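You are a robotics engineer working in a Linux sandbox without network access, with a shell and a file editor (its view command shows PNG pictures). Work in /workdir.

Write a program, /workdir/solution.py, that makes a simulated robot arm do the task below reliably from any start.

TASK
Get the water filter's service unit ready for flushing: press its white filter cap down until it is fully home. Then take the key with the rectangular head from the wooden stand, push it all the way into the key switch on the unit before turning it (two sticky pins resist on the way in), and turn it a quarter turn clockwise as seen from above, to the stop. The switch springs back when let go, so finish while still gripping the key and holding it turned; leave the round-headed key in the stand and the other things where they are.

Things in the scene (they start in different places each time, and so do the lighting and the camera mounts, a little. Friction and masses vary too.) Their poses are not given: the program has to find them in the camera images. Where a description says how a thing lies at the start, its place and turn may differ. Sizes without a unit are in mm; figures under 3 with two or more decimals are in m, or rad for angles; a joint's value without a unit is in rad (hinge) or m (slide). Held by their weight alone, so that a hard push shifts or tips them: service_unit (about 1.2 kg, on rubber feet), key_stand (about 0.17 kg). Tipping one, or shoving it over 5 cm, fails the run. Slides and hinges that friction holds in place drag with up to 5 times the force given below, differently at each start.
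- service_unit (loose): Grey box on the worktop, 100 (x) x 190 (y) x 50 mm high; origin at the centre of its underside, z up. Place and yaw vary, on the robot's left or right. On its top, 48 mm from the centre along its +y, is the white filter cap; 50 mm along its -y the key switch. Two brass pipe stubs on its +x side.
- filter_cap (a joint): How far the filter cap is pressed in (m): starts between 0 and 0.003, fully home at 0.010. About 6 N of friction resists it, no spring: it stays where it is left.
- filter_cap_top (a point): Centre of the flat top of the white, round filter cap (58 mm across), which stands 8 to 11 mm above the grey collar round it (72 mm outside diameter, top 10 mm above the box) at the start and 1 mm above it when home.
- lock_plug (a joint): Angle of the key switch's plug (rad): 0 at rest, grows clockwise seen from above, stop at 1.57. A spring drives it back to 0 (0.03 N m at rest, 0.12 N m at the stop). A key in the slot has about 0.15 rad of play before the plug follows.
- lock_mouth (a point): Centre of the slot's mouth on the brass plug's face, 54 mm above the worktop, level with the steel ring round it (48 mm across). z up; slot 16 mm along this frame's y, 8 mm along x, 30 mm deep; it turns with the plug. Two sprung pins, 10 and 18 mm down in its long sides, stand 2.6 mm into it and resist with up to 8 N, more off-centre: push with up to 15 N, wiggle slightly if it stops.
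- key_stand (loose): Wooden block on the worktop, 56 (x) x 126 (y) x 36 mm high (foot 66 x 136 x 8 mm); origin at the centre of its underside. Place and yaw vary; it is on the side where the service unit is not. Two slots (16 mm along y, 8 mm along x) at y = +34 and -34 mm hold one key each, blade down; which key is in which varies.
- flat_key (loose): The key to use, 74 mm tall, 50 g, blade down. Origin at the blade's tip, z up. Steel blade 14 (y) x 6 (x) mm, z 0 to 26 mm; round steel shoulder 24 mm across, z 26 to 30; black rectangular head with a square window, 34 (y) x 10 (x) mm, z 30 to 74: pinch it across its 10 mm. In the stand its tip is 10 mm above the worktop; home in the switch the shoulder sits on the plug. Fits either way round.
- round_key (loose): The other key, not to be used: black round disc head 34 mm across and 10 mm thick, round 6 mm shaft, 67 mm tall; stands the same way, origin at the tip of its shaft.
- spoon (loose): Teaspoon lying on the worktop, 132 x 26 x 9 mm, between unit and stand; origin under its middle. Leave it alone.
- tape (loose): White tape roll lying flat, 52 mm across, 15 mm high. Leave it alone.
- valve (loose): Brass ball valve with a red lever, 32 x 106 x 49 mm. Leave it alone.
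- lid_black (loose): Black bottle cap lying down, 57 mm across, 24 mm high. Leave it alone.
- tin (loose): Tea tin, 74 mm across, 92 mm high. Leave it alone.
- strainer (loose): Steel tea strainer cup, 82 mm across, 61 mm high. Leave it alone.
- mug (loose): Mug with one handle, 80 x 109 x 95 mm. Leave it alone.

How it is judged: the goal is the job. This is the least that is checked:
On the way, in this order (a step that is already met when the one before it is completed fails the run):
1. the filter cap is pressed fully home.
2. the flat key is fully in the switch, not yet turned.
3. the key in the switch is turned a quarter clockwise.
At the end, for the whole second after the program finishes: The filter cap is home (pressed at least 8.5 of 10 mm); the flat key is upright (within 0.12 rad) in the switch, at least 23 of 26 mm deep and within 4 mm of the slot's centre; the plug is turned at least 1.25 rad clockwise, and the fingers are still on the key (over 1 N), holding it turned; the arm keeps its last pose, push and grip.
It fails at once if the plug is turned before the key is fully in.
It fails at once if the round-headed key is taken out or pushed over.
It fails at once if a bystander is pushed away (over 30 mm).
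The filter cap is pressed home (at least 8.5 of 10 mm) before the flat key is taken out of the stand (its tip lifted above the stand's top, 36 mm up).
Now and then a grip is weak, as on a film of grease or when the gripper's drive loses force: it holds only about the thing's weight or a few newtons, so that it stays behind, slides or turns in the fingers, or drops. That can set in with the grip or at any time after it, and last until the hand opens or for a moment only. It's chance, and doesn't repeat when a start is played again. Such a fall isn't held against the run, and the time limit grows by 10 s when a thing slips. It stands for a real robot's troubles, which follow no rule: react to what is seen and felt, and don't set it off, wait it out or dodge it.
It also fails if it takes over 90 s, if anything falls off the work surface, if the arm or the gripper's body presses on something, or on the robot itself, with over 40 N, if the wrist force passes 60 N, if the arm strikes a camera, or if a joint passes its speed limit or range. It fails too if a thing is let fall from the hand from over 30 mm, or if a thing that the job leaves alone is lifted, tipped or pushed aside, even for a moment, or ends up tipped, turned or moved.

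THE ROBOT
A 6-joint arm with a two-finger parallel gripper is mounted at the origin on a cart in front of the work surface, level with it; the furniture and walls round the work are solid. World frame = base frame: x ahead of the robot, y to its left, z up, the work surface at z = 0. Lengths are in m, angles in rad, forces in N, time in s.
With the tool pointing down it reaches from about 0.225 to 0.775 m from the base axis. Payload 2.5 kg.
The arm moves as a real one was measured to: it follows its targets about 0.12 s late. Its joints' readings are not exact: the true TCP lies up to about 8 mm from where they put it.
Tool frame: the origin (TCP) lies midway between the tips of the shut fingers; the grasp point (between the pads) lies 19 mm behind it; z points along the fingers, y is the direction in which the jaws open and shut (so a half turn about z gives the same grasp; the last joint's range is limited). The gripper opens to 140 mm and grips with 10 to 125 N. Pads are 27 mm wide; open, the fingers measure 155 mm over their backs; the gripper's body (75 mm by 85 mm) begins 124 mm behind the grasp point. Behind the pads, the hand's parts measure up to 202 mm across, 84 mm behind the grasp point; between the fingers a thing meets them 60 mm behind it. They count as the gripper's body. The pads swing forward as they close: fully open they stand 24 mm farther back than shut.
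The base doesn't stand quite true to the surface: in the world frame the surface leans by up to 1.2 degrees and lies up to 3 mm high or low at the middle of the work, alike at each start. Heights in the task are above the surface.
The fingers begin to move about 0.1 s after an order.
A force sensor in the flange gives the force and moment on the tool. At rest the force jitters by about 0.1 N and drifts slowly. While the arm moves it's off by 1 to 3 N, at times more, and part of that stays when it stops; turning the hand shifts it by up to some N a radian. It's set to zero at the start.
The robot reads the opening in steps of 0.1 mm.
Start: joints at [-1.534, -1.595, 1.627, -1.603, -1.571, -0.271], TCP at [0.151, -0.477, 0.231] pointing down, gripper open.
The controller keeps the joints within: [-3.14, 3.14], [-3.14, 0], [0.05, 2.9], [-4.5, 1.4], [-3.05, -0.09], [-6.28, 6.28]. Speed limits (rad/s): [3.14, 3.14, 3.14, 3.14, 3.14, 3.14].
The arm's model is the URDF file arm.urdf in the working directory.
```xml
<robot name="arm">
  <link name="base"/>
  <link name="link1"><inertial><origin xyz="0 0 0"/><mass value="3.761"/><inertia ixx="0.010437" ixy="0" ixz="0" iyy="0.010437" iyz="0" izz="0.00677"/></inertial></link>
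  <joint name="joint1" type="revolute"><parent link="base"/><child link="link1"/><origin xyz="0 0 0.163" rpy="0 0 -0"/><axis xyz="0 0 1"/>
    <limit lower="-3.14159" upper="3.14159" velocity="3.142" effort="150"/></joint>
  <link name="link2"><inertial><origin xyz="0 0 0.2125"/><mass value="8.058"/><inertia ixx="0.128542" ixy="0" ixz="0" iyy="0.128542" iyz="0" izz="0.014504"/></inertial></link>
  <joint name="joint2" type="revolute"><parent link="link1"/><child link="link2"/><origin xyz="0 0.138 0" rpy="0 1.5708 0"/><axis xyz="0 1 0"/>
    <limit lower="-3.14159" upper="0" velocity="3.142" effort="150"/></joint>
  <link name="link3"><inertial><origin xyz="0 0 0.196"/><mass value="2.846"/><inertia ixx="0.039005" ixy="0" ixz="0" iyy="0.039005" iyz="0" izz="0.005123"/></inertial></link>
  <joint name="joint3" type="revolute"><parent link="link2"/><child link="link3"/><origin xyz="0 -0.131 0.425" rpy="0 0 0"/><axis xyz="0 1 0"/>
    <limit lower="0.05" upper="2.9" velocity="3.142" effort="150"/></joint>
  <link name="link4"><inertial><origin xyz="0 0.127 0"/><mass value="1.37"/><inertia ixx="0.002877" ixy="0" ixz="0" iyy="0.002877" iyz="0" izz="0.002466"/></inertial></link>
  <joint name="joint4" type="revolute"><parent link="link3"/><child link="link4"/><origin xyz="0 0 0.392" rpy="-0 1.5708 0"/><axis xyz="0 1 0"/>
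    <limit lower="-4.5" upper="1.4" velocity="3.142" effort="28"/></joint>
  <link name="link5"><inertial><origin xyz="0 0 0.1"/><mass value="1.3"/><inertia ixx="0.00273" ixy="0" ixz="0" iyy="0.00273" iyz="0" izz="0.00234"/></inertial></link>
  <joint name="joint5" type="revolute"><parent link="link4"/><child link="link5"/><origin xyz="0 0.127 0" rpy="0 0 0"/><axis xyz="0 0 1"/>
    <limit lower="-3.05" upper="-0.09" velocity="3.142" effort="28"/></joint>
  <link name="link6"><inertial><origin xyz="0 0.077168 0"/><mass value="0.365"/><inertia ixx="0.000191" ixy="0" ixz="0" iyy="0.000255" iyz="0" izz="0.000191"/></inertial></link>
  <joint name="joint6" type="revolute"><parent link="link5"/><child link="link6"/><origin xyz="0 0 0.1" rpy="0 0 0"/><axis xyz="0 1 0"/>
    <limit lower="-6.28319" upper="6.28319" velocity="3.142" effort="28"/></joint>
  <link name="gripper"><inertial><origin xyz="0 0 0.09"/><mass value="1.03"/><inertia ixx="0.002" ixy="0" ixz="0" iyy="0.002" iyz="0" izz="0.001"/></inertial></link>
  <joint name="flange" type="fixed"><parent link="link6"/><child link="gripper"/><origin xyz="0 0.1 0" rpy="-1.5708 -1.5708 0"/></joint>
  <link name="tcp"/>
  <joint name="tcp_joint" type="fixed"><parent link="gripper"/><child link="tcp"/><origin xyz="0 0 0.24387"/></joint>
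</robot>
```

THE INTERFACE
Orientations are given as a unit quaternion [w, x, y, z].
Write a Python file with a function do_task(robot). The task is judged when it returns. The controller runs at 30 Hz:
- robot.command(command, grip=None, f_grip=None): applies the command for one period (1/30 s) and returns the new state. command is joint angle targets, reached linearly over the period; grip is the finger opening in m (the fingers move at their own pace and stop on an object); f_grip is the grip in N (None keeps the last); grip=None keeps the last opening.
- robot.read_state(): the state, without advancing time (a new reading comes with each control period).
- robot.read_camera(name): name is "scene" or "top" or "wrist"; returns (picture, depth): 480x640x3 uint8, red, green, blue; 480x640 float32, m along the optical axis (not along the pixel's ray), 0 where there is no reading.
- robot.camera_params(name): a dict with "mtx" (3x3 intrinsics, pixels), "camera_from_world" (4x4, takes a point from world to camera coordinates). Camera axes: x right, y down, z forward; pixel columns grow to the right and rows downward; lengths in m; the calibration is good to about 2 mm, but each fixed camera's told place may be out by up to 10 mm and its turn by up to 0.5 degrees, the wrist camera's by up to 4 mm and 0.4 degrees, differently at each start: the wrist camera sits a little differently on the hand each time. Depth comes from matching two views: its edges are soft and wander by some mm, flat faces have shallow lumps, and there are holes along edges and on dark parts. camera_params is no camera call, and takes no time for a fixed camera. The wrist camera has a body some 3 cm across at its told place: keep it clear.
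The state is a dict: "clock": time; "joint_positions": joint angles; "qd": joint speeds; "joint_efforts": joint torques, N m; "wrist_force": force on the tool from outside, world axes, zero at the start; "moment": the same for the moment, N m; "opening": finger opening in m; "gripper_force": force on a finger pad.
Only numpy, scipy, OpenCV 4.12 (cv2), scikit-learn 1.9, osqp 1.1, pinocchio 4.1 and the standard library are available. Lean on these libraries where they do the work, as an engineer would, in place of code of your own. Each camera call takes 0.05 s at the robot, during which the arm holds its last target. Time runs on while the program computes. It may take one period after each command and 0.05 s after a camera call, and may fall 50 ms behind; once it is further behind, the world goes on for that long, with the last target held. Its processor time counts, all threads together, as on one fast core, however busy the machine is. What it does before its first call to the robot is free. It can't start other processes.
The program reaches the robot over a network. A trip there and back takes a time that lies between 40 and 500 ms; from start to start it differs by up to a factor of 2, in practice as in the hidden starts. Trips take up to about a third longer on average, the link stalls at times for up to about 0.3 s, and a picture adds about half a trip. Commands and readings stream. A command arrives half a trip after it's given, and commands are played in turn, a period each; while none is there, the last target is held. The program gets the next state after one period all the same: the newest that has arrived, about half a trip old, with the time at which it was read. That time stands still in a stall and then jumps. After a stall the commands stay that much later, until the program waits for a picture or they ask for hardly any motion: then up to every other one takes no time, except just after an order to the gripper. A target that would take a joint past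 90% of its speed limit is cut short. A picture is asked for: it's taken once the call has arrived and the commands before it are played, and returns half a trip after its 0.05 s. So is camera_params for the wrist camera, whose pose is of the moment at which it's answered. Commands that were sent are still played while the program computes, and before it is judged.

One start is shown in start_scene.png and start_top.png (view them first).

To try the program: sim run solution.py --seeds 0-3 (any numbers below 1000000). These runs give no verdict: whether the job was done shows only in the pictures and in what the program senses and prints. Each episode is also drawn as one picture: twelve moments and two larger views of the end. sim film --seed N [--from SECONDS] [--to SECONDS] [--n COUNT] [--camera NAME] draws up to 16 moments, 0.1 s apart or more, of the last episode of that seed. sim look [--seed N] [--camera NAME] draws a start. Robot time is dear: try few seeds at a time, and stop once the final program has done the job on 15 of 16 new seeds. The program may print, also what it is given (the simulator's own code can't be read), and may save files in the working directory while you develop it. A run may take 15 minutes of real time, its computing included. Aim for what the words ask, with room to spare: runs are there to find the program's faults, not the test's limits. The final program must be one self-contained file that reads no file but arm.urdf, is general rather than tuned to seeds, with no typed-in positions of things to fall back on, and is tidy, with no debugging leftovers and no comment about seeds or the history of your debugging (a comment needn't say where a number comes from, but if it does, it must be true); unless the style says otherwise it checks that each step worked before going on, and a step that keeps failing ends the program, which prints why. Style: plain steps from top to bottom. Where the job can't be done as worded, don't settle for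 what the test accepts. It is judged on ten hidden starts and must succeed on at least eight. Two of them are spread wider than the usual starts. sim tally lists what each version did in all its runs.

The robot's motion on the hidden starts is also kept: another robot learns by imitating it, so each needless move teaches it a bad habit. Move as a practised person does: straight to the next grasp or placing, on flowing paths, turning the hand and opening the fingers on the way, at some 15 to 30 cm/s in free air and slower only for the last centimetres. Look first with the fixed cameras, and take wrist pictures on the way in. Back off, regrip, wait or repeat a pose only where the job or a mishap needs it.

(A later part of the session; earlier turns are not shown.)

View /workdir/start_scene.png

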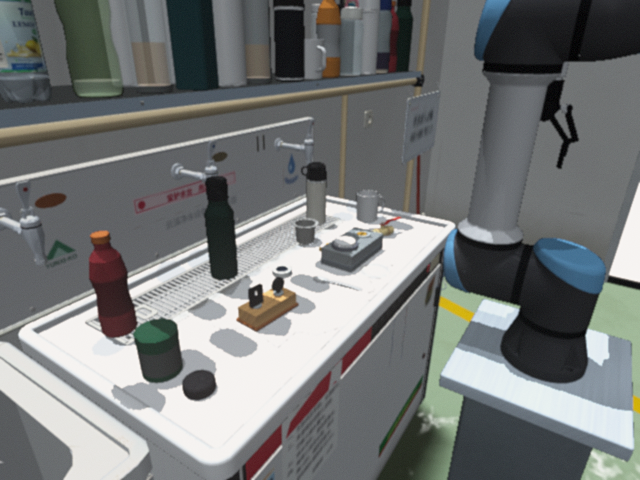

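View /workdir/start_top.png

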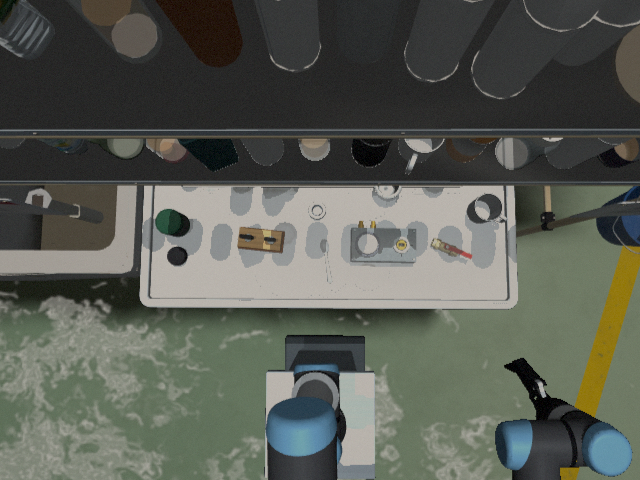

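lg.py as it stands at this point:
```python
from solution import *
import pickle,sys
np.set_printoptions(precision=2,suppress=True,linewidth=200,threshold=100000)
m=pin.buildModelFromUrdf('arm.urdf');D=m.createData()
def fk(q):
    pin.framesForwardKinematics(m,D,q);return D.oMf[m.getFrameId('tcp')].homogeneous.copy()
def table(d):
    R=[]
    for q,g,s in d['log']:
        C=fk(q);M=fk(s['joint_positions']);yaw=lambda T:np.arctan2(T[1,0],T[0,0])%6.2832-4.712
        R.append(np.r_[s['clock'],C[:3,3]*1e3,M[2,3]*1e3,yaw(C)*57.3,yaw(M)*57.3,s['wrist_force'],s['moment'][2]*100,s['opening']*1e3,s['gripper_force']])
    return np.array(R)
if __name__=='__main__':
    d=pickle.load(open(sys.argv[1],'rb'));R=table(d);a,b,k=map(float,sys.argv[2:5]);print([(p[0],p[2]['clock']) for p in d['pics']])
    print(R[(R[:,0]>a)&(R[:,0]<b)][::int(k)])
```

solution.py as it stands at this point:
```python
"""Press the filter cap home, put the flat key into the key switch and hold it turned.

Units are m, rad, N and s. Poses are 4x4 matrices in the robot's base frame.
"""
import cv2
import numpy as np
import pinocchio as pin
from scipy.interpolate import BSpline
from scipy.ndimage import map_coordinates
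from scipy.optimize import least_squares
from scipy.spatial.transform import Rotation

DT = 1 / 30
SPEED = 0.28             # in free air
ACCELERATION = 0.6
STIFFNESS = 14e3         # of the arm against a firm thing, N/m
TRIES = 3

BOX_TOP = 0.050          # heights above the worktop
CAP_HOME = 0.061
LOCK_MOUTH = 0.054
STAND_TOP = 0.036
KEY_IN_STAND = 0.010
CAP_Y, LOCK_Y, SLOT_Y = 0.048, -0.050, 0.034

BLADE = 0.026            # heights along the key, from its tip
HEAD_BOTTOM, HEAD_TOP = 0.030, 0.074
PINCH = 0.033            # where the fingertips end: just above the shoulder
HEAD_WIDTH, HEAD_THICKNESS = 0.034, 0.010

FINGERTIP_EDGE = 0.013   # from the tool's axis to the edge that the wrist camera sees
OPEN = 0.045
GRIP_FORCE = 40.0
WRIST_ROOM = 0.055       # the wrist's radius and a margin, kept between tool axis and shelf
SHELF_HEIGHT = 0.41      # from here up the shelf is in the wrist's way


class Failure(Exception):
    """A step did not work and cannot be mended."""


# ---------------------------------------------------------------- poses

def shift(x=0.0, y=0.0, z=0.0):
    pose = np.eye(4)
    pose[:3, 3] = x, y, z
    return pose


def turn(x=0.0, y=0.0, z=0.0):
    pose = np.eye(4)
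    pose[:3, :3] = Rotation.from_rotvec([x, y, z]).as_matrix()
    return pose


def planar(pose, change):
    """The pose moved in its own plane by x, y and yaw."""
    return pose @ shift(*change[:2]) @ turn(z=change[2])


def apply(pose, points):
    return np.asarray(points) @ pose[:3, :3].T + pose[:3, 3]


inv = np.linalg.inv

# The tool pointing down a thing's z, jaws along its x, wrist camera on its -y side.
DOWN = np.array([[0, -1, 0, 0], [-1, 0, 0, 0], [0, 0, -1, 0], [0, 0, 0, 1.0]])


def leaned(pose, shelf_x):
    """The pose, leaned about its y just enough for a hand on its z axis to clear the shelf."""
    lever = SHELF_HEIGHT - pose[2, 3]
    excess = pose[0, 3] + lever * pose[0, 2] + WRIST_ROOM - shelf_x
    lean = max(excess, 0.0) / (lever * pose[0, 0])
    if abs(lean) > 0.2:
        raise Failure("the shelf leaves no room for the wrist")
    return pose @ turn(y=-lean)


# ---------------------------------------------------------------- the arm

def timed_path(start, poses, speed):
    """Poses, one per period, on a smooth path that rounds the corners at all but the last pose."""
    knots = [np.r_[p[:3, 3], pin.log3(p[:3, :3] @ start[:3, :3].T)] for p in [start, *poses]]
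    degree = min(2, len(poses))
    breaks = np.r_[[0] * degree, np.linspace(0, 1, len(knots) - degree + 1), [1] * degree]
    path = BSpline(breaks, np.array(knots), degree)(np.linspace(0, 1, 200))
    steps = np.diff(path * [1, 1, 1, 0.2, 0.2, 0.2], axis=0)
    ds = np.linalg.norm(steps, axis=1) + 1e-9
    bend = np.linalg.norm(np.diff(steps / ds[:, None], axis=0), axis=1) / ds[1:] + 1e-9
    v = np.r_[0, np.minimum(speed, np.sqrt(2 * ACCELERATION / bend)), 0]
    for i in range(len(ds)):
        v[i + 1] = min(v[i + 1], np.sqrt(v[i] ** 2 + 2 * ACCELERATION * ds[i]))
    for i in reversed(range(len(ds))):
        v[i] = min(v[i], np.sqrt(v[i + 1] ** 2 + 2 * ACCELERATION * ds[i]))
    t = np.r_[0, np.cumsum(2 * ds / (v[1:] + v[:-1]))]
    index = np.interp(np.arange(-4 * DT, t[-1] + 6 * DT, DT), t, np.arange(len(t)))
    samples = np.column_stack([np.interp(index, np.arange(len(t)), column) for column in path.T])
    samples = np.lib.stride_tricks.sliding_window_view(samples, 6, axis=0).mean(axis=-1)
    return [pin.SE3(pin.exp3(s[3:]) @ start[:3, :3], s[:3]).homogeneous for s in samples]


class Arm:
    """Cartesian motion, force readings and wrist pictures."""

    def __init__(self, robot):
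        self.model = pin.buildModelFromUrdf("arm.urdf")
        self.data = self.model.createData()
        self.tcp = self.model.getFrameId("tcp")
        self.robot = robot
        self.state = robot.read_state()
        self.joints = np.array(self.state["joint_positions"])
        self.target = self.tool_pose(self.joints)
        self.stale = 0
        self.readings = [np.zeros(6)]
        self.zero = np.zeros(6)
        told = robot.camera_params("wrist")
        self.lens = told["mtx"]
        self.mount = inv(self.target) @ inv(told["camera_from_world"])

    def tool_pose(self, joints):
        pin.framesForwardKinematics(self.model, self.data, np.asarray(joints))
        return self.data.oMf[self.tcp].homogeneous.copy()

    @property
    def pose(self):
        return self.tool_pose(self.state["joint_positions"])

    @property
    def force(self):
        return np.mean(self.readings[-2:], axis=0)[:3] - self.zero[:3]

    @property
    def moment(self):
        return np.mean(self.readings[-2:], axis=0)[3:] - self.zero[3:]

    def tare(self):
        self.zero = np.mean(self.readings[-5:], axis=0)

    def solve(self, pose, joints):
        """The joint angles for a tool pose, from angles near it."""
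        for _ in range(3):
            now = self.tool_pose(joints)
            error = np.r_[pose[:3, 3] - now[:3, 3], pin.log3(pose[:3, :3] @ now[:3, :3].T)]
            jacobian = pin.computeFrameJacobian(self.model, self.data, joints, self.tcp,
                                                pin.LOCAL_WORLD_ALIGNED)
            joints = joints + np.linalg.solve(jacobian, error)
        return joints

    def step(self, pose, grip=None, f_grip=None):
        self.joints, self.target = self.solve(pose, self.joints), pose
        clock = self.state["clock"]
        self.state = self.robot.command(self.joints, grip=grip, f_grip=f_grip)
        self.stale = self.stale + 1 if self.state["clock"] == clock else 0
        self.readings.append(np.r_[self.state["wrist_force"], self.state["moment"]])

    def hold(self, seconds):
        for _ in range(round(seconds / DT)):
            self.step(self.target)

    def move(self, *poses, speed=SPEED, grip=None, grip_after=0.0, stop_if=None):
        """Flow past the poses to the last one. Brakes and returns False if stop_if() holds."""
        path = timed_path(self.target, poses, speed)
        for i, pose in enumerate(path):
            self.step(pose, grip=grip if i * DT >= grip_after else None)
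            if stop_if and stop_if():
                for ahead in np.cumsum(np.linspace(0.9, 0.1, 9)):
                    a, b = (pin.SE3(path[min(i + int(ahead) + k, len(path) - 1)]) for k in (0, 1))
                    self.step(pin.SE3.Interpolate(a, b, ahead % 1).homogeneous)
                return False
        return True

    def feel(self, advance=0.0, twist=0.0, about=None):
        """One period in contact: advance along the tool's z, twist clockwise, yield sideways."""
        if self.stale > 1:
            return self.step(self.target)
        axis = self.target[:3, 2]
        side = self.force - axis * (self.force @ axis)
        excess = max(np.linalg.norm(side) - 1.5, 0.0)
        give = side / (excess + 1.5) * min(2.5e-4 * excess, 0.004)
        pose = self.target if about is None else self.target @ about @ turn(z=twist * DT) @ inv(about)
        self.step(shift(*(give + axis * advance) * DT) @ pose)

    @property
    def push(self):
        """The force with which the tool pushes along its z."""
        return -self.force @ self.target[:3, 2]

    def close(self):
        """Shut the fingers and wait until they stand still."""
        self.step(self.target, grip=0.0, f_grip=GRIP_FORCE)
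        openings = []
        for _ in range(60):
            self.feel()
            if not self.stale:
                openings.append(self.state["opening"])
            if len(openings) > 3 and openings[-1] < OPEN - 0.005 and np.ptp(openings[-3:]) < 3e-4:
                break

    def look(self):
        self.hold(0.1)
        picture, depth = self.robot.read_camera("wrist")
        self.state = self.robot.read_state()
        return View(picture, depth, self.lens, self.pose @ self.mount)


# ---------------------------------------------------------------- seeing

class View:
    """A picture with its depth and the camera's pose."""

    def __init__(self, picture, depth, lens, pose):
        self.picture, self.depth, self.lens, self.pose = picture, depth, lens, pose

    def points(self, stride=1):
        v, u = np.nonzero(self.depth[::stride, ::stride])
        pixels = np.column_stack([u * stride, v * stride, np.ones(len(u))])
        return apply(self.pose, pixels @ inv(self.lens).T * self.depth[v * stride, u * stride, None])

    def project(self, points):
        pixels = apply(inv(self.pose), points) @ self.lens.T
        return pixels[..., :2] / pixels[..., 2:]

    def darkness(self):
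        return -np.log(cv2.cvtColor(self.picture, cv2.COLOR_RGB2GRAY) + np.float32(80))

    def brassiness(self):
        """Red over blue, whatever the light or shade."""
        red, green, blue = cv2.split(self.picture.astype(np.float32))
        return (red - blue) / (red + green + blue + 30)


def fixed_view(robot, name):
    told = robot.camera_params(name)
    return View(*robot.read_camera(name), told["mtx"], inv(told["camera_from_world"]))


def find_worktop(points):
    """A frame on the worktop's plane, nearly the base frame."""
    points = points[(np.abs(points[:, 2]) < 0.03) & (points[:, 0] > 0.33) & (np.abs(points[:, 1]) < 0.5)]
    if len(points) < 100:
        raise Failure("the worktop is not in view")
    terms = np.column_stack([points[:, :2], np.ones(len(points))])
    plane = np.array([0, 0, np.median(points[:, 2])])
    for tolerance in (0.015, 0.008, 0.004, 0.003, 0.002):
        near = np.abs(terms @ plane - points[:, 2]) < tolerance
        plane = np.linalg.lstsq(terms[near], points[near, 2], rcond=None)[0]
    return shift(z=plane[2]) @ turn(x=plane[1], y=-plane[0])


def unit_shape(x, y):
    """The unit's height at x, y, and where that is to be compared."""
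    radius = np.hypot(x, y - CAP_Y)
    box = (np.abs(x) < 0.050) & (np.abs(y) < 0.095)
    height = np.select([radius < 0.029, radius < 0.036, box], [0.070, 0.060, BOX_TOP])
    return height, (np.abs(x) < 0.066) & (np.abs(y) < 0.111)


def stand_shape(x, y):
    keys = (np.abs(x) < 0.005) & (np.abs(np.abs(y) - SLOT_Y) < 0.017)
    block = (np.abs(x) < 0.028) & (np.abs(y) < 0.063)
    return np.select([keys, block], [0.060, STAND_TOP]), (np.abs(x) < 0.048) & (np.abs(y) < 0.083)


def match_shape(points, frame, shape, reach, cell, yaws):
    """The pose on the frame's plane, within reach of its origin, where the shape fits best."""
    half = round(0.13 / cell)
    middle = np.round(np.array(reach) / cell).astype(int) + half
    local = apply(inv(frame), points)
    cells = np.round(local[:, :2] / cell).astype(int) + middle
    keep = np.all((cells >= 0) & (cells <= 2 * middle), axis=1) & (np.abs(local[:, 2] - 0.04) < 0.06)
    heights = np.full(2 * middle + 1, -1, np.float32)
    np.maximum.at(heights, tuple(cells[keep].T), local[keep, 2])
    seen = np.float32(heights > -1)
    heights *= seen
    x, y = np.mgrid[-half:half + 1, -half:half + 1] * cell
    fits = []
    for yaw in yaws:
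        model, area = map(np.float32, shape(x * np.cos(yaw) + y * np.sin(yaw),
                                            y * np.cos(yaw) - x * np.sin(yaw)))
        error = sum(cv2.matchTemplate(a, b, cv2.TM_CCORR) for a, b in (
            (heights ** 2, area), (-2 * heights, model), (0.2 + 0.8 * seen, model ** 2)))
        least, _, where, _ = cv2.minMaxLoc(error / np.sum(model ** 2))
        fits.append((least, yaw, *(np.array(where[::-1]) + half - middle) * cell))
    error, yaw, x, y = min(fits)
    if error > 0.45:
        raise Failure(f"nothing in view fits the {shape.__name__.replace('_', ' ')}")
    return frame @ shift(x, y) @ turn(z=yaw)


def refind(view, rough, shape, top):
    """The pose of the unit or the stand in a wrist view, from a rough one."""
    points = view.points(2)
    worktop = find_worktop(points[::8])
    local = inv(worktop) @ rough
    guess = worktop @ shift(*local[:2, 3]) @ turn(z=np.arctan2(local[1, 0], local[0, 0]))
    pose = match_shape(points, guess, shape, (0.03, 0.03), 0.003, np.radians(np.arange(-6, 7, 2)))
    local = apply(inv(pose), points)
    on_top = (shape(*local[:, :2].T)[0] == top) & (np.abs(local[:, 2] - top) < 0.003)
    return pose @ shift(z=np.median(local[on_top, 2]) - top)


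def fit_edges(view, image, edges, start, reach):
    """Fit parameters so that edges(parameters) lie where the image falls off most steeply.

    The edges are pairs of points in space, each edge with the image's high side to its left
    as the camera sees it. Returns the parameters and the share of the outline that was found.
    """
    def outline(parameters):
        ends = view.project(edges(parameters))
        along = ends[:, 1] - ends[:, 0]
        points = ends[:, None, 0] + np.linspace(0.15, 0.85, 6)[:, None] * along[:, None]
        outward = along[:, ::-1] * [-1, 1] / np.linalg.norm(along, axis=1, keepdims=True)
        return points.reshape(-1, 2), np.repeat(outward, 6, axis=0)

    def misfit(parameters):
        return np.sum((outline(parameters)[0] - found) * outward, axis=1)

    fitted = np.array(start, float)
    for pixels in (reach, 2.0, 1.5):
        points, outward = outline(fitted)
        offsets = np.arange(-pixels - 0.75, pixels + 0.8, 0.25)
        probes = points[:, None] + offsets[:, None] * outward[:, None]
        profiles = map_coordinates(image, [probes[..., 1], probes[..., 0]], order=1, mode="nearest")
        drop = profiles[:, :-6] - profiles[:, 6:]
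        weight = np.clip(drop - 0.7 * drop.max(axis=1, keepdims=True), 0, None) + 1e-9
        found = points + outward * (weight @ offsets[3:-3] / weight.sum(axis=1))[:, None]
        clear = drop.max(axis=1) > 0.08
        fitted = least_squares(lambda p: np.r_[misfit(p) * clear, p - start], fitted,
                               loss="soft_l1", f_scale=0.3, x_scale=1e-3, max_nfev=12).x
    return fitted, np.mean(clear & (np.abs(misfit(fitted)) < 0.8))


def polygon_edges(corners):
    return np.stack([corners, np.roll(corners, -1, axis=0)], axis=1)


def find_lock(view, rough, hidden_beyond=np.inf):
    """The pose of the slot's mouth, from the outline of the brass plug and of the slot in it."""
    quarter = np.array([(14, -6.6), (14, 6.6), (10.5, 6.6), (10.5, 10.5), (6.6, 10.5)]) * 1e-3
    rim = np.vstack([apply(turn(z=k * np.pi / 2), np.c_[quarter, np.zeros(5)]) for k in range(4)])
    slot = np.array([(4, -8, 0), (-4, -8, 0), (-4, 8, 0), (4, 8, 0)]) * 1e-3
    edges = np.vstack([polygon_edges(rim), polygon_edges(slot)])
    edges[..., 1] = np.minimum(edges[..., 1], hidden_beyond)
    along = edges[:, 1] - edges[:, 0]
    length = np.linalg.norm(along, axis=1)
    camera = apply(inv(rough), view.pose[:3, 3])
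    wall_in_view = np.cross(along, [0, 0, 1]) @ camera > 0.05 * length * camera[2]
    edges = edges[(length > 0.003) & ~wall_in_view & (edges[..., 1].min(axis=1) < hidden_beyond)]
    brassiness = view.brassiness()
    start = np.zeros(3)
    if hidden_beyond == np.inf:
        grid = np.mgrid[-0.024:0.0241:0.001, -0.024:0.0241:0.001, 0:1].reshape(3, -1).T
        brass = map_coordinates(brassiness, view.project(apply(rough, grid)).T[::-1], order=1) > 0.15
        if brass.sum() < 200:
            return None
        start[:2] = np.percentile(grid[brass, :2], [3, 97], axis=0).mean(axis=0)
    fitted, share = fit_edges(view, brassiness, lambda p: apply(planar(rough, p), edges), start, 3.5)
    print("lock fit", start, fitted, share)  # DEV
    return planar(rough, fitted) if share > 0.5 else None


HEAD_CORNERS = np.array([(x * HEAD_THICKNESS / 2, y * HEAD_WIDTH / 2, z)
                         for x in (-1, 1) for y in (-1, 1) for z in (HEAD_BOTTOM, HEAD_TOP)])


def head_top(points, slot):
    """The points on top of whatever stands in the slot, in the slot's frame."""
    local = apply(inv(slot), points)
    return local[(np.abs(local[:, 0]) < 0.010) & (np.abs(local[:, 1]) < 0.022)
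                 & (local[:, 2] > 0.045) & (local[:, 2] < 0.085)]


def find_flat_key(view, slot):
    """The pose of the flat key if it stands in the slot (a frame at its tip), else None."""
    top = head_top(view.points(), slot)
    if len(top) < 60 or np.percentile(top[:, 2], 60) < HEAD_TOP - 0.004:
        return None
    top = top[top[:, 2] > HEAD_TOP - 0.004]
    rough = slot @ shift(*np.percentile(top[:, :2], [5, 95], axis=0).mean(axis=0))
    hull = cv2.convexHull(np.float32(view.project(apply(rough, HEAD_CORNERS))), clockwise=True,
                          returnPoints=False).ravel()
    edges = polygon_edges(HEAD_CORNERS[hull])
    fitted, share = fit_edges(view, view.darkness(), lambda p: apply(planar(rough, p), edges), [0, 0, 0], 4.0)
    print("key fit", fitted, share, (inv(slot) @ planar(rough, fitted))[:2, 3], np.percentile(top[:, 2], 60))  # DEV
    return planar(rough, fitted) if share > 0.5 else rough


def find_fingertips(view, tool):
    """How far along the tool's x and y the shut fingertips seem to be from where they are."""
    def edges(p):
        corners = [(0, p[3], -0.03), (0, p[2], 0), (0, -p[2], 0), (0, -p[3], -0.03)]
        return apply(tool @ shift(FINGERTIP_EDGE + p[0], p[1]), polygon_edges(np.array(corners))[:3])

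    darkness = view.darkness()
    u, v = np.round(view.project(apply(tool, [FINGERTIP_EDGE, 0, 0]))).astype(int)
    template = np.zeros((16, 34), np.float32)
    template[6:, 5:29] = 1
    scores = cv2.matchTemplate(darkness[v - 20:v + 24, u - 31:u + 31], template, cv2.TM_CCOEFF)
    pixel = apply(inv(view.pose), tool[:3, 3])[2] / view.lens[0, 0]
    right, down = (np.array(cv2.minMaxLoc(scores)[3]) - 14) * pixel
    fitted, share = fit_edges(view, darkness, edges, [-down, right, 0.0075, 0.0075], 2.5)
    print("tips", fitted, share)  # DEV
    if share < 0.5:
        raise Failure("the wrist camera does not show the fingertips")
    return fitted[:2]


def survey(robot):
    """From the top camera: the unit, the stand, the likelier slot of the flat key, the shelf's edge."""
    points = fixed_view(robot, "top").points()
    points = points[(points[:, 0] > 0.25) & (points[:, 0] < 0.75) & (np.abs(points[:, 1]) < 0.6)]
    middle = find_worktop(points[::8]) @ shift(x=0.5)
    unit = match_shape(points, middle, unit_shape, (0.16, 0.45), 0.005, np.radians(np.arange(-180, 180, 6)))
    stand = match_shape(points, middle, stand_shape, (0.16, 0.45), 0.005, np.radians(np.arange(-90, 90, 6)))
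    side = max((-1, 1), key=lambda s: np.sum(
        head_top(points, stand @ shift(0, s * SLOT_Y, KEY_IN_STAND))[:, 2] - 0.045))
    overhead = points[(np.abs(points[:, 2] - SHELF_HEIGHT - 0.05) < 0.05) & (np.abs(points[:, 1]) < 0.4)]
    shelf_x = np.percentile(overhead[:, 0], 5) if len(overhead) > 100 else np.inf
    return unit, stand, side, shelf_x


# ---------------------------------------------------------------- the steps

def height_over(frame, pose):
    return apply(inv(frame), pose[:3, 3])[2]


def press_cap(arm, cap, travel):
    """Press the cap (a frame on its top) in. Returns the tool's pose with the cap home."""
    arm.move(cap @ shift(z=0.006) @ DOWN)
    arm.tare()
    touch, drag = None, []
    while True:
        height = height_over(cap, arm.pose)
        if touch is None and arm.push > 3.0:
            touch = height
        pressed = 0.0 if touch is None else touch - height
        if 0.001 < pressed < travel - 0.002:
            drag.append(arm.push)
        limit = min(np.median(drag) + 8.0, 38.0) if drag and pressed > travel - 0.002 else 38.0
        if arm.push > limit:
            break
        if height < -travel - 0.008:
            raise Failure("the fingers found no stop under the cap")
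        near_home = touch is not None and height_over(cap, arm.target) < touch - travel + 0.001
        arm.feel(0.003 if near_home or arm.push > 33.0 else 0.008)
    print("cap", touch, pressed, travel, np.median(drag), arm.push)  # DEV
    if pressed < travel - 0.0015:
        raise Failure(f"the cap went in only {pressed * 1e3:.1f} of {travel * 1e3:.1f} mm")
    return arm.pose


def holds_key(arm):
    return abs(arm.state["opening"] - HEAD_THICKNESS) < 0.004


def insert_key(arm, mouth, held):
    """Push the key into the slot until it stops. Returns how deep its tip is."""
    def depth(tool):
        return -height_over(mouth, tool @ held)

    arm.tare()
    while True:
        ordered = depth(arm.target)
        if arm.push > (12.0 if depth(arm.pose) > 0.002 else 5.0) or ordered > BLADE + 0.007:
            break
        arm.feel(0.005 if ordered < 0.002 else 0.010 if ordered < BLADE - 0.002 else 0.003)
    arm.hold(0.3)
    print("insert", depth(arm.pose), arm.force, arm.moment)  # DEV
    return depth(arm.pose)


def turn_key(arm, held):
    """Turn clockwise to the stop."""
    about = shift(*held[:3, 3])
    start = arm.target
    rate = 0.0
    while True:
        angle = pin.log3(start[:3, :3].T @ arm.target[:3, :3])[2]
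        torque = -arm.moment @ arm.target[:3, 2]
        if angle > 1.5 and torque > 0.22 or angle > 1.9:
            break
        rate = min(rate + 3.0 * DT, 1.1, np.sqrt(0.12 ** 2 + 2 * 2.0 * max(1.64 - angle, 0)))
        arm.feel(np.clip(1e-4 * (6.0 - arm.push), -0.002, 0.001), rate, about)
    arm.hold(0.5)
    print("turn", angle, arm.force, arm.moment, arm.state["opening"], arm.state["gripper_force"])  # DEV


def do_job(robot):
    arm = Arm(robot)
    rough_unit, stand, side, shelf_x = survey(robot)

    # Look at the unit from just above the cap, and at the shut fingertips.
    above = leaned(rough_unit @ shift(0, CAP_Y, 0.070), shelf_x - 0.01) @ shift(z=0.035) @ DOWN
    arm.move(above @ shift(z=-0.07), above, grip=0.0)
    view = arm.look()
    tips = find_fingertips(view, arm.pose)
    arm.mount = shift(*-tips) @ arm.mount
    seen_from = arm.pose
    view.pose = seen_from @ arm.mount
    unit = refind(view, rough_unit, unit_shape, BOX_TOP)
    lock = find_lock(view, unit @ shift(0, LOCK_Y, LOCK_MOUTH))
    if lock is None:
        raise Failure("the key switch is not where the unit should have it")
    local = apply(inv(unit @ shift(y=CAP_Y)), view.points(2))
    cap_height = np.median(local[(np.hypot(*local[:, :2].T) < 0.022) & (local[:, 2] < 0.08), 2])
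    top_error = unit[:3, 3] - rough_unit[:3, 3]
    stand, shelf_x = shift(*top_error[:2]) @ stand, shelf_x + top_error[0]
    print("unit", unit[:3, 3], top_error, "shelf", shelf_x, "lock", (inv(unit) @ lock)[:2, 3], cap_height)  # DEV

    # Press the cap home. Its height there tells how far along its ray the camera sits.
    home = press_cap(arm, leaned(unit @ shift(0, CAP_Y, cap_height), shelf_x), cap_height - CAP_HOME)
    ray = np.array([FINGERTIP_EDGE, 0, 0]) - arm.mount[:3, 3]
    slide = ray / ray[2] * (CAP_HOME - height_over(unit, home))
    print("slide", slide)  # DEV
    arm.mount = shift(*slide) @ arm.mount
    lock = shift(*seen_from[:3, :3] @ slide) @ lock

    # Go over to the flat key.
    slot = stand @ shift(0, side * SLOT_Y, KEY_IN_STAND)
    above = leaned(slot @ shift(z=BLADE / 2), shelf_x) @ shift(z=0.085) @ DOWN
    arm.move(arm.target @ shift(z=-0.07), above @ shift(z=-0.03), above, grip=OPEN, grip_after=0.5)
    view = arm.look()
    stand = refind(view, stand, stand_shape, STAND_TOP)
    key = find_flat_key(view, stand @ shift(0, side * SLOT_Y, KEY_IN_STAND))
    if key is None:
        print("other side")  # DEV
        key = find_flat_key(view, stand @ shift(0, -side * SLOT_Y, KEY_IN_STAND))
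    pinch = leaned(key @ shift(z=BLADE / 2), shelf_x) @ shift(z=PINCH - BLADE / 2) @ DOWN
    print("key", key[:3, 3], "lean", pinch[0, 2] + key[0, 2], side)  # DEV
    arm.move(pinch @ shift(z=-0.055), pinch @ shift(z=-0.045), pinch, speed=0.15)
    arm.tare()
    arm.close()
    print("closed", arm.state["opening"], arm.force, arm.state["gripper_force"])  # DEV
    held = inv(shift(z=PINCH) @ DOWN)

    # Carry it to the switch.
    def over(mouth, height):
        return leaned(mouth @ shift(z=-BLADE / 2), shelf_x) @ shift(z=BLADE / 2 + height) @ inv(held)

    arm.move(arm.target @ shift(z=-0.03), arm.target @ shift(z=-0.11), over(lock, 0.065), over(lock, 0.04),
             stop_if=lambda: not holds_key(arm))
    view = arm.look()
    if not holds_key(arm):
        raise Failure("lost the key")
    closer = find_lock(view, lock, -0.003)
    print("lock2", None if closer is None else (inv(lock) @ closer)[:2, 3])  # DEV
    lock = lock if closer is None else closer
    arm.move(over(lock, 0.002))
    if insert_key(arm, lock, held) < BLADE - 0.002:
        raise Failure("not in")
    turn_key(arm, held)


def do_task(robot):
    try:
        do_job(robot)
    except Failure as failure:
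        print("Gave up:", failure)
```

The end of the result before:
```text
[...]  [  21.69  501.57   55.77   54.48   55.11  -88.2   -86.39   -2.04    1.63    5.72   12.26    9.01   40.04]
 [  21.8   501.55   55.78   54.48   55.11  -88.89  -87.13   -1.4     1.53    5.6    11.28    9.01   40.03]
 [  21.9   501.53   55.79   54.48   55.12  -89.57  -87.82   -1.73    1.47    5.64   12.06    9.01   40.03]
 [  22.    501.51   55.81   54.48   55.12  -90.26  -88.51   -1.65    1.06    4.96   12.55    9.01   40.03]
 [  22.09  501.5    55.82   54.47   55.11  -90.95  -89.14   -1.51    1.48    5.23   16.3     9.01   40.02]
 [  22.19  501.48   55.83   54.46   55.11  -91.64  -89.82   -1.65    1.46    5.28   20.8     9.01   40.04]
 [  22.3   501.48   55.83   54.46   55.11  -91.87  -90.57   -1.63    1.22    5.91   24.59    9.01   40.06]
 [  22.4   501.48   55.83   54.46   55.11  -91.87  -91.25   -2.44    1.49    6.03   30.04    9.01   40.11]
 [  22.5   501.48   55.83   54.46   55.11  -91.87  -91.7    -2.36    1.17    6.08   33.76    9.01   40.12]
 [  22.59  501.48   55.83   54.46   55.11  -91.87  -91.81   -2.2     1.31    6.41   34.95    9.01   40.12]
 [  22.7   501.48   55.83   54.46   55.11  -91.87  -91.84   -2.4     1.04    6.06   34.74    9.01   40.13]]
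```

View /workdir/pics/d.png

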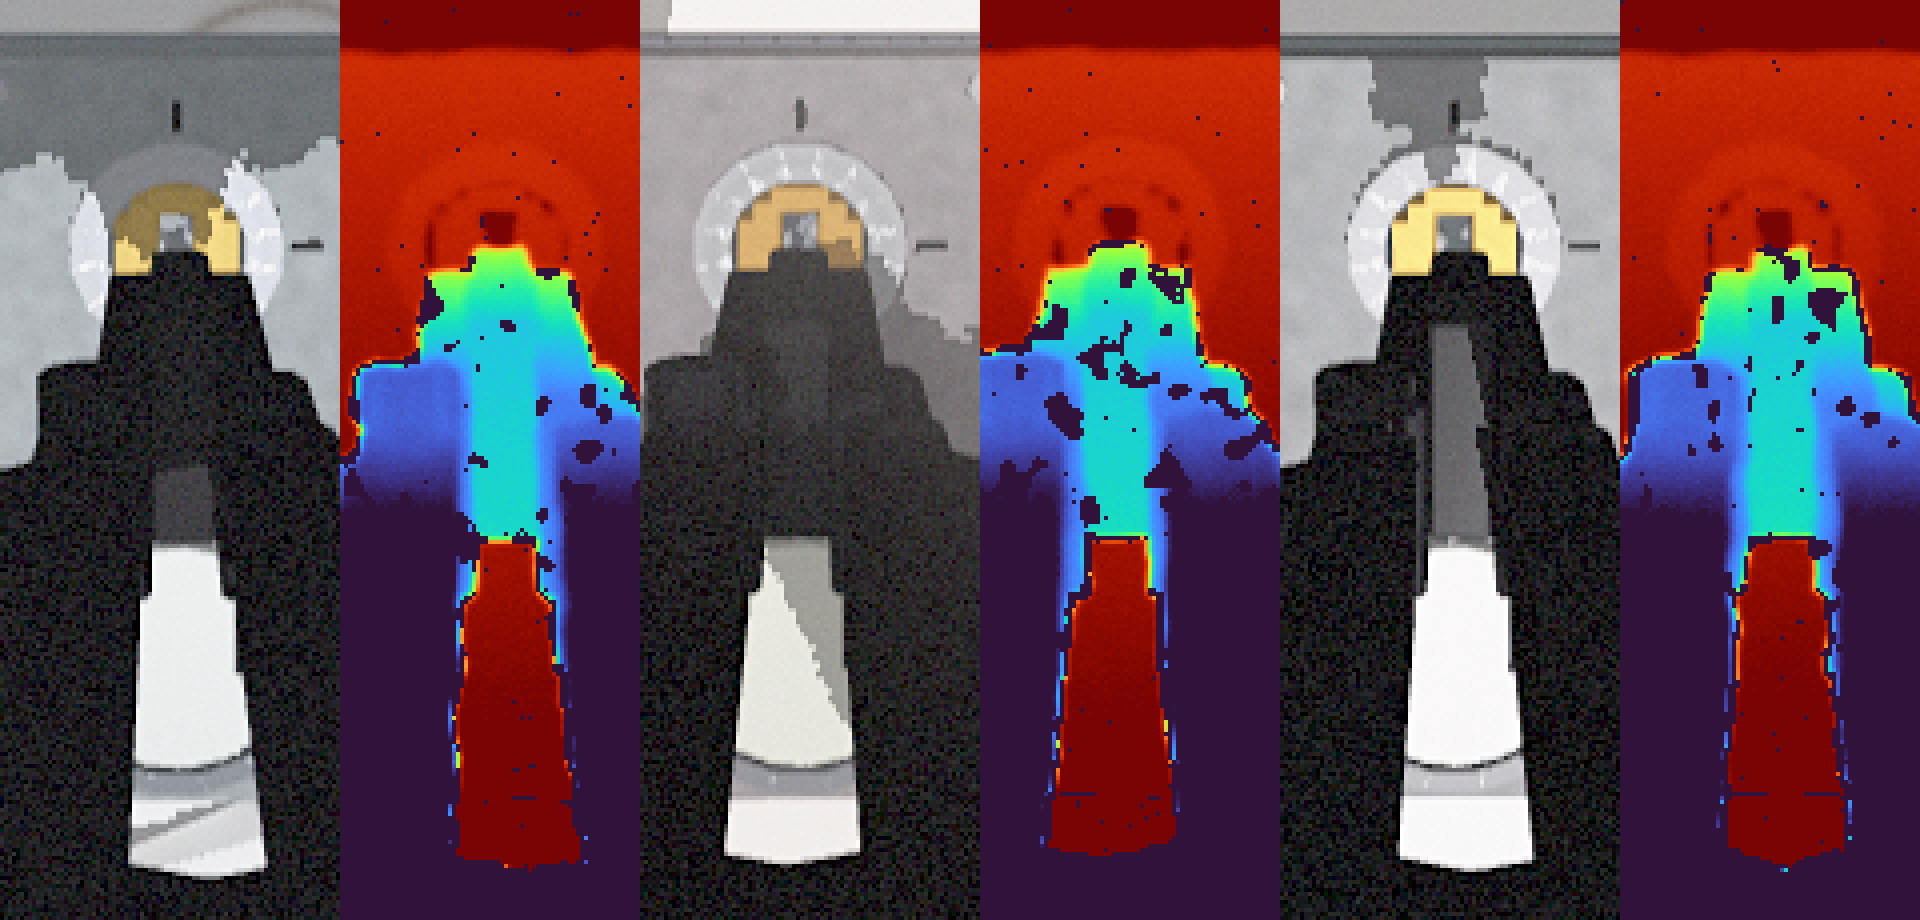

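```bash
cd /workdir; python - <<'E'
s=open('solution.py').read()
def rep(a,b):
    global s
    assert s.count(a)==1,(a,s.count(a))
    s=s.replace(a,b)
def between(a,b,new):
    global s
    i=s.index(a);j=s.index(b,i) if b else len(s);s=s[:i]+new+s[j:]
rep("WRIST_ROOM = 0.055","WRIST_ROOM = 0.052")
rep("STIFFNESS = 14e3         # of the arm against a firm thing, N/m\nTRIES = 3","TRIES = 4")
rep('''# ---------------------------------------------------------------- poses
''','''class Slip(Exception):
    """The key is not in the fingers as it should be and has to be taken anew."""


# ---------------------------------------------------------------- poses
''')
rep('''

def leaned(''','''WELL_HELD = inv(shift(z=PINCH) @ DOWN)   # the key's pose in the tool frame


def height_over(frame, pose):
    return apply(inv(frame), pose[:3, 3])[2]


def leaned(''')
rep('''        self.stale = 0
''','''        self.work = inv(DOWN)   # in the tool frame: the point that pushes, its z against the push
        self.stale = 0          # periods since the last new reading
''')
between("    def feel(","    def look(",'''    def feel(self, advance=0.0, twist=0.0):
        """One period in contact: advance (m/s), twist clockwise (rad/s) and yield to side forces."""
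        if self.stale > 1:
            return self.step(self.target)
        work = self.target @ self.work
        side = (self.force @ work[:3, :3])[:2]
        excess = max(np.linalg.norm(side) - 1.5, 0.0)
        give = side / (excess + 1.5) * min(2.5e-4 * excess, 0.004)
        self.step(work @ shift(*give * DT, -advance * DT) @ turn(z=-twist * DT) @ inv(self.work))

    def fingers(self, opening):
        """Open or shut the fingers and wait until they have moved and stand still."""
        self.step(self.target, grip=opening)
        seen = [self.state["opening"]]
        for _ in range(45):
            self.step(self.target)
            if not self.stale:
                seen.append(self.state["opening"])
            if abs(seen[-1] - seen[0]) > 0.003 and np.ptp(seen[-3:]) < 3e-4:
                break

''')
between("    @property\n    def moment","    def tare",'''    @property
    def push(self):
        return self.force @ (self.target @ self.work)[:3, 2]

    @property
    def torque(self):
        """The moment that resists a clockwise twist."""
        return (np.mean(self.readings[-2:], axis=0) - self.zero)[3:] @ (self.target @ self.work)[:3, 2]

''')
rep("self.step(pose, grip=grip if i * DT >= grip_after else None)","self.step(pose, grip=grip if i * DT >= grip_after else None)")
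rep("def step(self, pose, grip=None, f_grip=None):","def step(self, pose, grip=None):")
rep("f_grip=f_grip","f_grip=GRIP_FORCE")
between("def find_lock(","HEAD_CORNERS = ",'''def plug_edges(view, mouth, visible_to=np.inf):
    """The edges of the brass plug's face up to y = visible_to, but for those whose wall is in view."""
    quarter = np.array([(14, -6.6), (14, 6.6), (10.5, 6.6), (10.5, 10.5), (6.6, 10.5)]) * 1e-3
    rim = np.vstack([apply(turn(z=k * np.pi / 2), np.c_[quarter, np.zeros(5)]) for k in range(4)])
    slot = np.array([(4, -8, 0), (-4, -8, 0), (-4, 8, 0), (4, 8, 0)]) * 1e-3
    edges = np.vstack([polygon_edges(rim), polygon_edges(slot)])
    edges = edges[edges[..., 1].min(axis=1) < visible_to]
    edges[..., 1] = np.minimum(edges[..., 1], visible_to)
    along = edges[:, 1] - edges[:, 0]
    length = np.linalg.norm(along, axis=1)
    camera = apply(inv(mouth), view.pose[:3, 3])
    wall_in_view = np.cross(along, [0, 0, 1]) @ camera > 0.05 * length * camera[2]
    return edges[(length > 0.003) & ~wall_in_view]


def find_lock(view, rough):
    """The pose of the slot's mouth, from a view of the whole plug."""
    brassiness = view.brassiness()
    grid = np.mgrid[-0.024:0.0241:0.001, -0.024:0.0241:0.001, 0:1].reshape(3, -1).T
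    brass = map_coordinates(brassiness, view.project(apply(rough, grid)).T[::-1], order=1) > 0.15
    if brass.sum() < 200:
        raise Failure("the key switch is not where the unit should have it")
    rough = rough @ shift(*np.percentile(grid[brass, :2], [3, 97], axis=0).mean(axis=0))
    edges = plug_edges(view, rough)
    fitted, share = fit_edges(view, brassiness, lambda p: apply(planar(rough, p), edges), [0, 0, 0], 3.0)
    print("lock fit", fitted, share)  # DEV
    return planar(rough, fitted) if share > 0.5 else rough


def refine_lock(view, mouth):
    """The pose of the slot's mouth, from the half of the plug that the held key leaves in view."""
    edges = plug_edges(view, mouth, visible_to=0.0)
    fitted, share = fit_edges(view, view.brassiness(), lambda p: apply(mouth @ shift(*p), edges), [0, 0], 3.5)
    print("lock2", fitted, share)  # DEV
    return mouth @ shift(*fitted) if share > 0.5 else mouth


''')
between("def head_top(","def find_fingertips",'''def head_top(points, slot):
    """The points on top of whatever stands in the slot (a frame at a key's tip), in that frame."""
    local = apply(inv(slot), points)
    return local[(np.abs(local[:, 0]) < 0.013) & (np.abs(local[:, 1]) < 0.026)
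                 & (local[:, 2] > 0.045) & (local[:, 2] < 0.100)]


def find_standing_key(view, slot):
    """The pose of the flat key if it stands in the slot, else None. The round key is 7 mm lower."""
    top = head_top(view.points(), slot)
    if len(top) < 60:
        return None
    height = np.percentile(top[:, 2], 60)
    if height < HEAD_TOP - 0.004:
        return None
    top = top[np.abs(top[:, 2] - height) < 0.004]
    rough = slot @ shift(*np.percentile(top[:, :2], [5, 95], axis=0).mean(axis=0), height - HEAD_TOP)
    pixels = np.float32(view.project(apply(rough, HEAD_CORNERS)))
    edges = polygon_edges(HEAD_CORNERS[cv2.convexHull(pixels, clockwise=True, returnPoints=False).ravel()])
    fitted, share = fit_edges(view, view.darkness(), lambda p: apply(planar(rough, p), edges), [0, 0, 0], 4.0)
    print("key fit", fitted, share, (inv(slot) @ planar(rough, fitted))[:3, 3])  # DEV
    return planar(rough, fitted) if share > 0.5 else rough


def find_held_key(view, tool):
    """The key's pose in the tool frame, from the top of its head, seen between the fingers."""
    nominal = tool @ WELL_HELD @ shift(z=HEAD_TOP)
    local = apply(inv(nominal), view.points())
    local = local[(np.abs(local[:, 0]) < 0.002) & (np.abs(local[:, 1]) < 0.045) & (np.abs(local[:, 2] + 0.015) < 0.03)]
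    if len(local) < 40:
        raise Slip("the key's head does not show between the fingers")
    faces = []
    for pitch in np.arange(-0.8, 0.81, 0.04):
        heights = apply(turn(x=-pitch), local)[:, 2]
        counts, bins = np.histogram(heights, np.arange(-0.07, 0.05, 0.0005))
        level = bins[np.argmax(np.convolve(counts, [1, 1, 1], "same"))] + 0.00025
        faces.append(local[np.abs(heights - level) < 0.001])
    face = max(faces, key=len)
    slope, level = np.polyfit(face[:, 1], face[:, 2], 1)
    middle = np.percentile(face[:, 1], [2, 98]).mean()
    top = nominal @ shift(0, middle, level + slope * middle) @ turn(x=np.arctan(slope))

    def key(p):
        return top @ shift(y=p[0]) @ turn(x=p[1]) @ shift(z=-HEAD_TOP)

    ends = np.array([HEAD_CORNERS[[0, 4]], HEAD_CORNERS[[7, 3]]]) * [0.6, 1, 1]
    fitted, share = fit_edges(view, view.darkness(), lambda p: apply(key(p), ends), [0, 0], 4.0)
    held = inv(tool) @ key(fitted * (share > 0.7))
    print("held", (inv(WELL_HELD) @ held)[1:3, 3], slope, fitted, share)  # DEV
    return WELL_HELD if np.linalg.norm(held[:3, 3] - WELL_HELD[:3, 3]) < 0.0015 else held


''')
between("def height_over(frame, pose):\n    return apply(inv(frame), pose[:3, 3])[2]\n\n\ndef press_cap","def press_cap","")
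between("def holds_key",None,'''def holds_key(arm):
    return abs(arm.state["opening"] - HEAD_THICKNESS) < 0.004


def aligned(pose, shelf_x):
    """A key's pose, tilted within the play of its slot if the hand over it has to clear the shelf."""
    return leaned(pose @ shift(z=BLADE / 2), shelf_x) @ shift(z=-BLADE / 2)


def grip_key(arm, key, shelf_x):
    """Pinch the standing key's head."""
    pinch = aligned(key, shelf_x) @ inv(WELL_HELD)
    print("key", key[:3, 3], "lean", pinch[0, 2] + key[0, 2])  # DEV
    start = -height_over(pinch, arm.target)
    arm.move(pinch @ shift(z=-0.85 * start), pinch @ shift(z=-0.7 * start), pinch, speed=0.15)
    arm.work = WELL_HELD
    arm.tare()
    arm.fingers(0.0)
    print("closed", arm.state["opening"], arm.force, arm.state["gripper_force"])  # DEV
    if not holds_key(arm) or arm.state["gripper_force"] < GRIP_FORCE / 4:
        raise Slip("the fingers have no firm hold of the key")


def push_key(arm, lock):
    """Push the key down the slot until it stops, wiggling if it sticks. Returns the depth of its tip."""
    def depth(tool):
        return -height_over(lock, tool @ arm.work)

    stuck = 0.0
    while stuck < 2.0 and depth(arm.target) < BLADE + 0.005 and holds_key(arm):
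        reached, ordered = depth(arm.pose), depth(arm.target)
        if arm.push > 4.0 and reached < 0.002 or arm.push > 7.0 and reached > BLADE - 0.0015:
            break
        if arm.push > 10.0:
            arm.feel(1.5e-4 * (14.0 - arm.push), 0.5 * np.cos(4 * np.pi * stuck))
            stuck += DT
        else:
            pace = 0.005 if ordered < 0.002 else 0.009 if ordered < BLADE - 0.001 else 0.002
            arm.feel(min(pace, 0.0012 * (12.0 - arm.push)))
    arm.hold(0.2)
    print("insert", depth(arm.pose), stuck, arm.force)  # DEV
    return depth(arm.pose)


def enter_slot(arm, lock, home):
    """Bring the key's tip into the slot and push on; if it lands on the plug, try round about."""
    ring = [(np.cos(a), np.sin(a)) for a in np.radians([90, 270, 0, 180, 45, 225, 135, 315])]
    for number, offset in enumerate(np.vstack([(0, 0), np.multiply(ring, 0.0015), np.multiply(ring, 0.003)])):
        arm.move(home @ shift(*offset, BLADE + 0.002) @ inv(arm.work))
        if number == 0:
            arm.tare()
        depth = push_key(arm, lock)
        if depth > 0.002 or not holds_key(arm):
            return depth
        arm.move(arm.target @ arm.work @ shift(z=0.003) @ inv(arm.work))
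    raise Failure("the key does not find its way into the slot")


def carry_and_insert(arm, lock, shelf_x):
    """Draw the key from the stand, carry it over and push it in. Returns the depth of its tip."""
    hover = aligned(lock @ shift(z=-BLADE), shelf_x) @ shift(z=BLADE + 0.04) @ inv(WELL_HELD)
    if not arm.move(arm.target @ shift(z=-0.03), arm.target @ shift(z=-0.10), hover @ shift(z=-0.025), hover,
                    stop_if=lambda: not holds_key(arm)):
        raise Slip("the key has left the fingers")
    for _ in range(TRIES):
        view = arm.look()
        if not holds_key(arm):
            raise Slip("the key has left the fingers")
        arm.work = find_held_key(view, arm.pose)
        lock = refine_lock(view, lock)
        depth = enter_slot(arm, lock, aligned(lock @ shift(z=-BLADE), shelf_x))
        if abs(depth - BLADE) < 0.0015 or not holds_key(arm):
            return depth

        # The key may have slid: let go of it only if it really is in the slot.
        key = arm.pose @ find_held_key(arm.look(), arm.pose)
        if height_over(lock, key) < -0.005:
            return depth
        arm.move(arm.target @ shift(z=-0.03), hover)
    raise Failure("the key keeps missing the slot")


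def turn_key(arm):
    """Turn clockwise until the stop is felt. If the grip gives way, turn back."""
    start, rate, angle = arm.target, 0.0, 0.0
    while holds_key(arm) and angle < 2.0 and not (angle > 1.6 and arm.torque > 0.2) and arm.torque < 0.45:
        rate = min(rate + 3.0 * DT, 1.1, np.sqrt(0.15 ** 2 + 4.0 * max(1.72 - angle, 0)))
        arm.feel(np.clip(1e-4 * (6.0 - arm.push), -0.002, 0.001), rate)
        angle = -pin.log3((start @ arm.work)[:3, :3].T @ (arm.target @ arm.work)[:3, :3])[2]
    arm.hold(0.5)
    print("turn", angle, arm.force, arm.torque, arm.state["opening"], arm.state["gripper_force"])  # DEV
    if not (holds_key(arm) and arm.state["gripper_force"] > GRIP_FORCE / 4 and angle > 1.6 and arm.torque > 0.15):
        arm.move(start @ shift(z=-0.0007))
        raise Slip("the key did not stay turned to the stop")


def look_for_key(arm, stand, lock):
    """The pose of the flat key and whether it is in the switch, or None if it stands nowhere in view."""
    view = arm.look()
    if np.linalg.norm(arm.pose[:2, 3] - lock[:2, 3]) < 0.06:
        key = find_standing_key(view, lock @ shift(z=-BLADE))
        return key, key is not None
    if np.linalg.norm(arm.pose[:2, 3] - stand[:2, 3]) < 0.09:
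        stand = refind(view, stand, stand_shape, STAND_TOP)
        for side in (-1, 1):
            key = find_standing_key(view, stand @ shift(0, side * SLOT_Y, KEY_IN_STAND))
            if key is not None:
                return key, False
    return None, False


def do_job(robot):
    arm = Arm(robot)
    rough_unit, stand, side, shelf_x = survey(robot)

    # From just above the cap, see the unit and the shut fingertips, which show how the camera sits.
    above = leaned(rough_unit @ shift(0, CAP_Y, 0.070), shelf_x - 0.01) @ shift(z=0.035) @ DOWN
    arm.move(above @ shift(z=-0.07), above, grip=0.0)
    view = arm.look()
    seen_from = arm.pose
    arm.mount = shift(*-find_fingertips(view, seen_from)) @ arm.mount
    view.pose = seen_from @ arm.mount
    unit = refind(view, rough_unit, unit_shape, BOX_TOP)
    lock = find_lock(view, unit @ shift(0, LOCK_Y, LOCK_MOUTH))
    local = apply(inv(unit @ shift(y=CAP_Y)), view.points(2))
    cap_height = np.median(local[(np.hypot(*local[:, :2].T) < 0.022) & (local[:, 2] < 0.08), 2])
    top_error = unit[:3, 3] - rough_unit[:3, 3]
    stand, shelf_x = shift(*top_error) @ stand, shelf_x + top_error[0]
    print("unit", unit[:3, 3], top_error, "shelf", shelf_x, "lock", (inv(unit) @ lock)[:2, 3], cap_height)  # DEV

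    # Press the cap home. The height felt there tells how far back the camera sits.
    home = press_cap(arm, leaned(unit @ shift(0, CAP_Y, cap_height), shelf_x), cap_height - CAP_HOME)
    ray = np.array([FINGERTIP_EDGE, 0, 0]) - arm.mount[:3, 3]
    slide = ray / ray[2] * (CAP_HOME - height_over(unit, home))
    print("slide", slide)  # DEV
    arm.mount = shift(*slide) @ arm.mount
    lock = shift(*seen_from[:3, :3] @ slide) @ lock

    # Go over to the flat key.
    over_key = aligned(stand @ shift(0, side * SLOT_Y, KEY_IN_STAND), shelf_x) @ shift(z=0.098) @ DOWN
    arm.move(arm.target @ shift(z=-0.07), over_key @ shift(z=-0.03), over_key, grip=OPEN, grip_after=0.5)

    # Take it, push it in and turn it. After a slip, take it again from where it is.
    for _ in range(TRIES):
        key, in_switch = look_for_key(arm, stand, lock)
        if key is None:
            raise Failure("the flat key stands neither in the stand nor in the switch")
        try:
            if in_switch:
                grip_key(arm, lock @ shift(z=height_over(lock, key)), shelf_x)
                depth = push_key(arm, lock)
            else:
                grip_key(arm, key, shelf_x)
                depth = carry_and_insert(arm, lock, shelf_x)
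            if abs(depth - BLADE) > 0.0015 or arm.push < 6.0 or arm.work is not WELL_HELD:
                raise Slip("the key is not pushed home with a sound grip")
            turn_key(arm)
            return
        except Slip as slip:
            print(f"At {arm.state['clock']:.1f} s {slip}.")
            if holds_key(arm) or np.linalg.norm(arm.pose[:2, 3] - lock[:2, 3]) < 0.03:
                arm.fingers(OPEN)
            else:
                arm.move(over_key @ shift(z=-0.02), over_key, grip=OPEN)
    raise Failure("the key keeps slipping")


def do_task(robot):
    try:
        do_job(robot)
        print("The cap is home and the key is held turned.")
    except Failure as failure:
        print(f"Gave up: {failure}.")
''')
open('solution.py','w').write(s)
E
cat > t2.py <<'E'
from lg import *
np.set_printoptions(precision=4)
for f in sys.argv[1:]:
    d=pickle.load(open(f,'rb'));n,p,st,_=d['pics'][3];v=View(*p,d['par']['wrist']['mtx'],d['poses'][3])
    import time;t=time.time();find_held_key(v,fk(st['joint_positions']));print(time.time()-t)
E
python t2.py data/r*
```

```text
held [0.0022 0.0002] 0.005154275294720978 [0.0003 0.0342] 1.0
0.19413065910339355
held [0.0003 0.0003] -0.004950259962869888 [0.0019 0.0034] 1.0
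0.11803269386291504
held [0.0009 0.0007] 0.0008128184455557933 [0.0009 0.0143] 1.0
0.11353707313537598
```

```bash
cd /workdir; cat > ed.py <<'E'
s=open('solution.py').read()
def rep(a,b):
    global s
    assert s.count(a)==1,(a,s.count(a))
    s=s.replace(a,b)
def between(a,b,new):
    global s
    i=s.index(a);j=s.index(b,i) if b else len(s);s=s[:i]+new+s[j:]
def save(): open('solution.py','w').write(s)
E
python - <<'E'
from ed import *
between("    def points(","    def project",'''    def points(self, stride=1, around=None):
        """The points in space, if asked only those of a window around a pose's origin."""
        v, u = np.mgrid[:self.depth.shape[0]:stride, :self.depth.shape[1]:stride]
        depth = self.depth[::stride, ::stride]
        keep = depth > 0
        if around is not None:
            middle = self.project(around[:3, 3])
            keep &= (np.abs(u - middle[0]) < 50) & (np.abs(v - middle[1]) < 100)
        pixels = np.column_stack([u[keep], v[keep], np.ones(keep.sum())])
        return apply(self.pose, pixels @ inv(self.lens).T * depth[keep, None])

''')
rep("head_top(view.points(), slot)","head_top(view.points(around=slot @ shift(z=HEAD_TOP)), slot)")
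rep("apply(inv(nominal), view.points())","apply(inv(nominal), view.points(around=nominal))")
between("    top = nominal @ shift(0, middle","    print(\"held\"",'''    key = nominal @ shift(0, middle, level + slope * middle) @ turn(x=np.arctan(slope)) @ shift(z=-HEAD_TOP)
    ends = np.array([HEAD_CORNERS[[0, 4]], HEAD_CORNERS[[7, 3]]]) * [0.6, 1, 1]
    fitted, share = fit_edges(view, view.darkness(), lambda p: apply(key @ shift(y=p[0]), ends), [0], 4.0)
    held = inv(tool) @ key @ shift(y=fitted[0])
''')
save()
E
python t2.py data/r*; python - <<'E'
import sys;sys.path.insert(0,'/workdir')
from lg import *
import glob
for f in sorted(glob.glob('/workdir/data/r*')):
    d=pickle.load(open(f,'rb'));n,p,st,_=d['pics'][3];v=View(*p,d['par']['wrist']['mtx'],d['poses'][3])
    uv=v.project(apply(fk(st['joint_positions'])@WELL_HELD,[[0,-.017,.03],[0,.017,.074]]));print(uv)
    for u,w in np.round(uv).astype(int):print(w-4,p[0][w-4:w+5,u-2:u+3].mean((1,2)))
E
```

```text
held [0.0003 0.0002] 0.005154275294720978 [0.0009] 0.6666666666666666
0.0640878677368164
held [0.0001 0.0003] -0.004950259962869888 [0.0019] 1.0
0.03423643112182617
held [0.0002 0.0007] 0.0008128184455557933 [0.0012] 1.0
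0.028682947158813477
[[324.23 250.29]
 [323.85 324.4 ]]
246 [ 97.73 100.    92.13  90.33  94.47  76.93  43.2   30.    31.13]
320 [ 13.47  14.93  10.2   12.2   51.53  80.67  96.47 114.   117.93]
[[329.36 251.7 ]
 [329.91 325.45]]
248 [102.6   89.8   69.    72.87  49.53   8.33   5.13   9.4    4.33]
321 [ 64.8   64.8   56.93  67.27  79.33 126.8  228.87 249.   246.47]
[[329.44 251.37]
 [330.01 325.74]]
247 [96.07 78.27 80.27 71.73 66.6  43.    8.2   7.47 10.8 ]
322 [ 25.13  27.    24.2   33.93  89.67 193.67 232.4  230.87 229.67]
```

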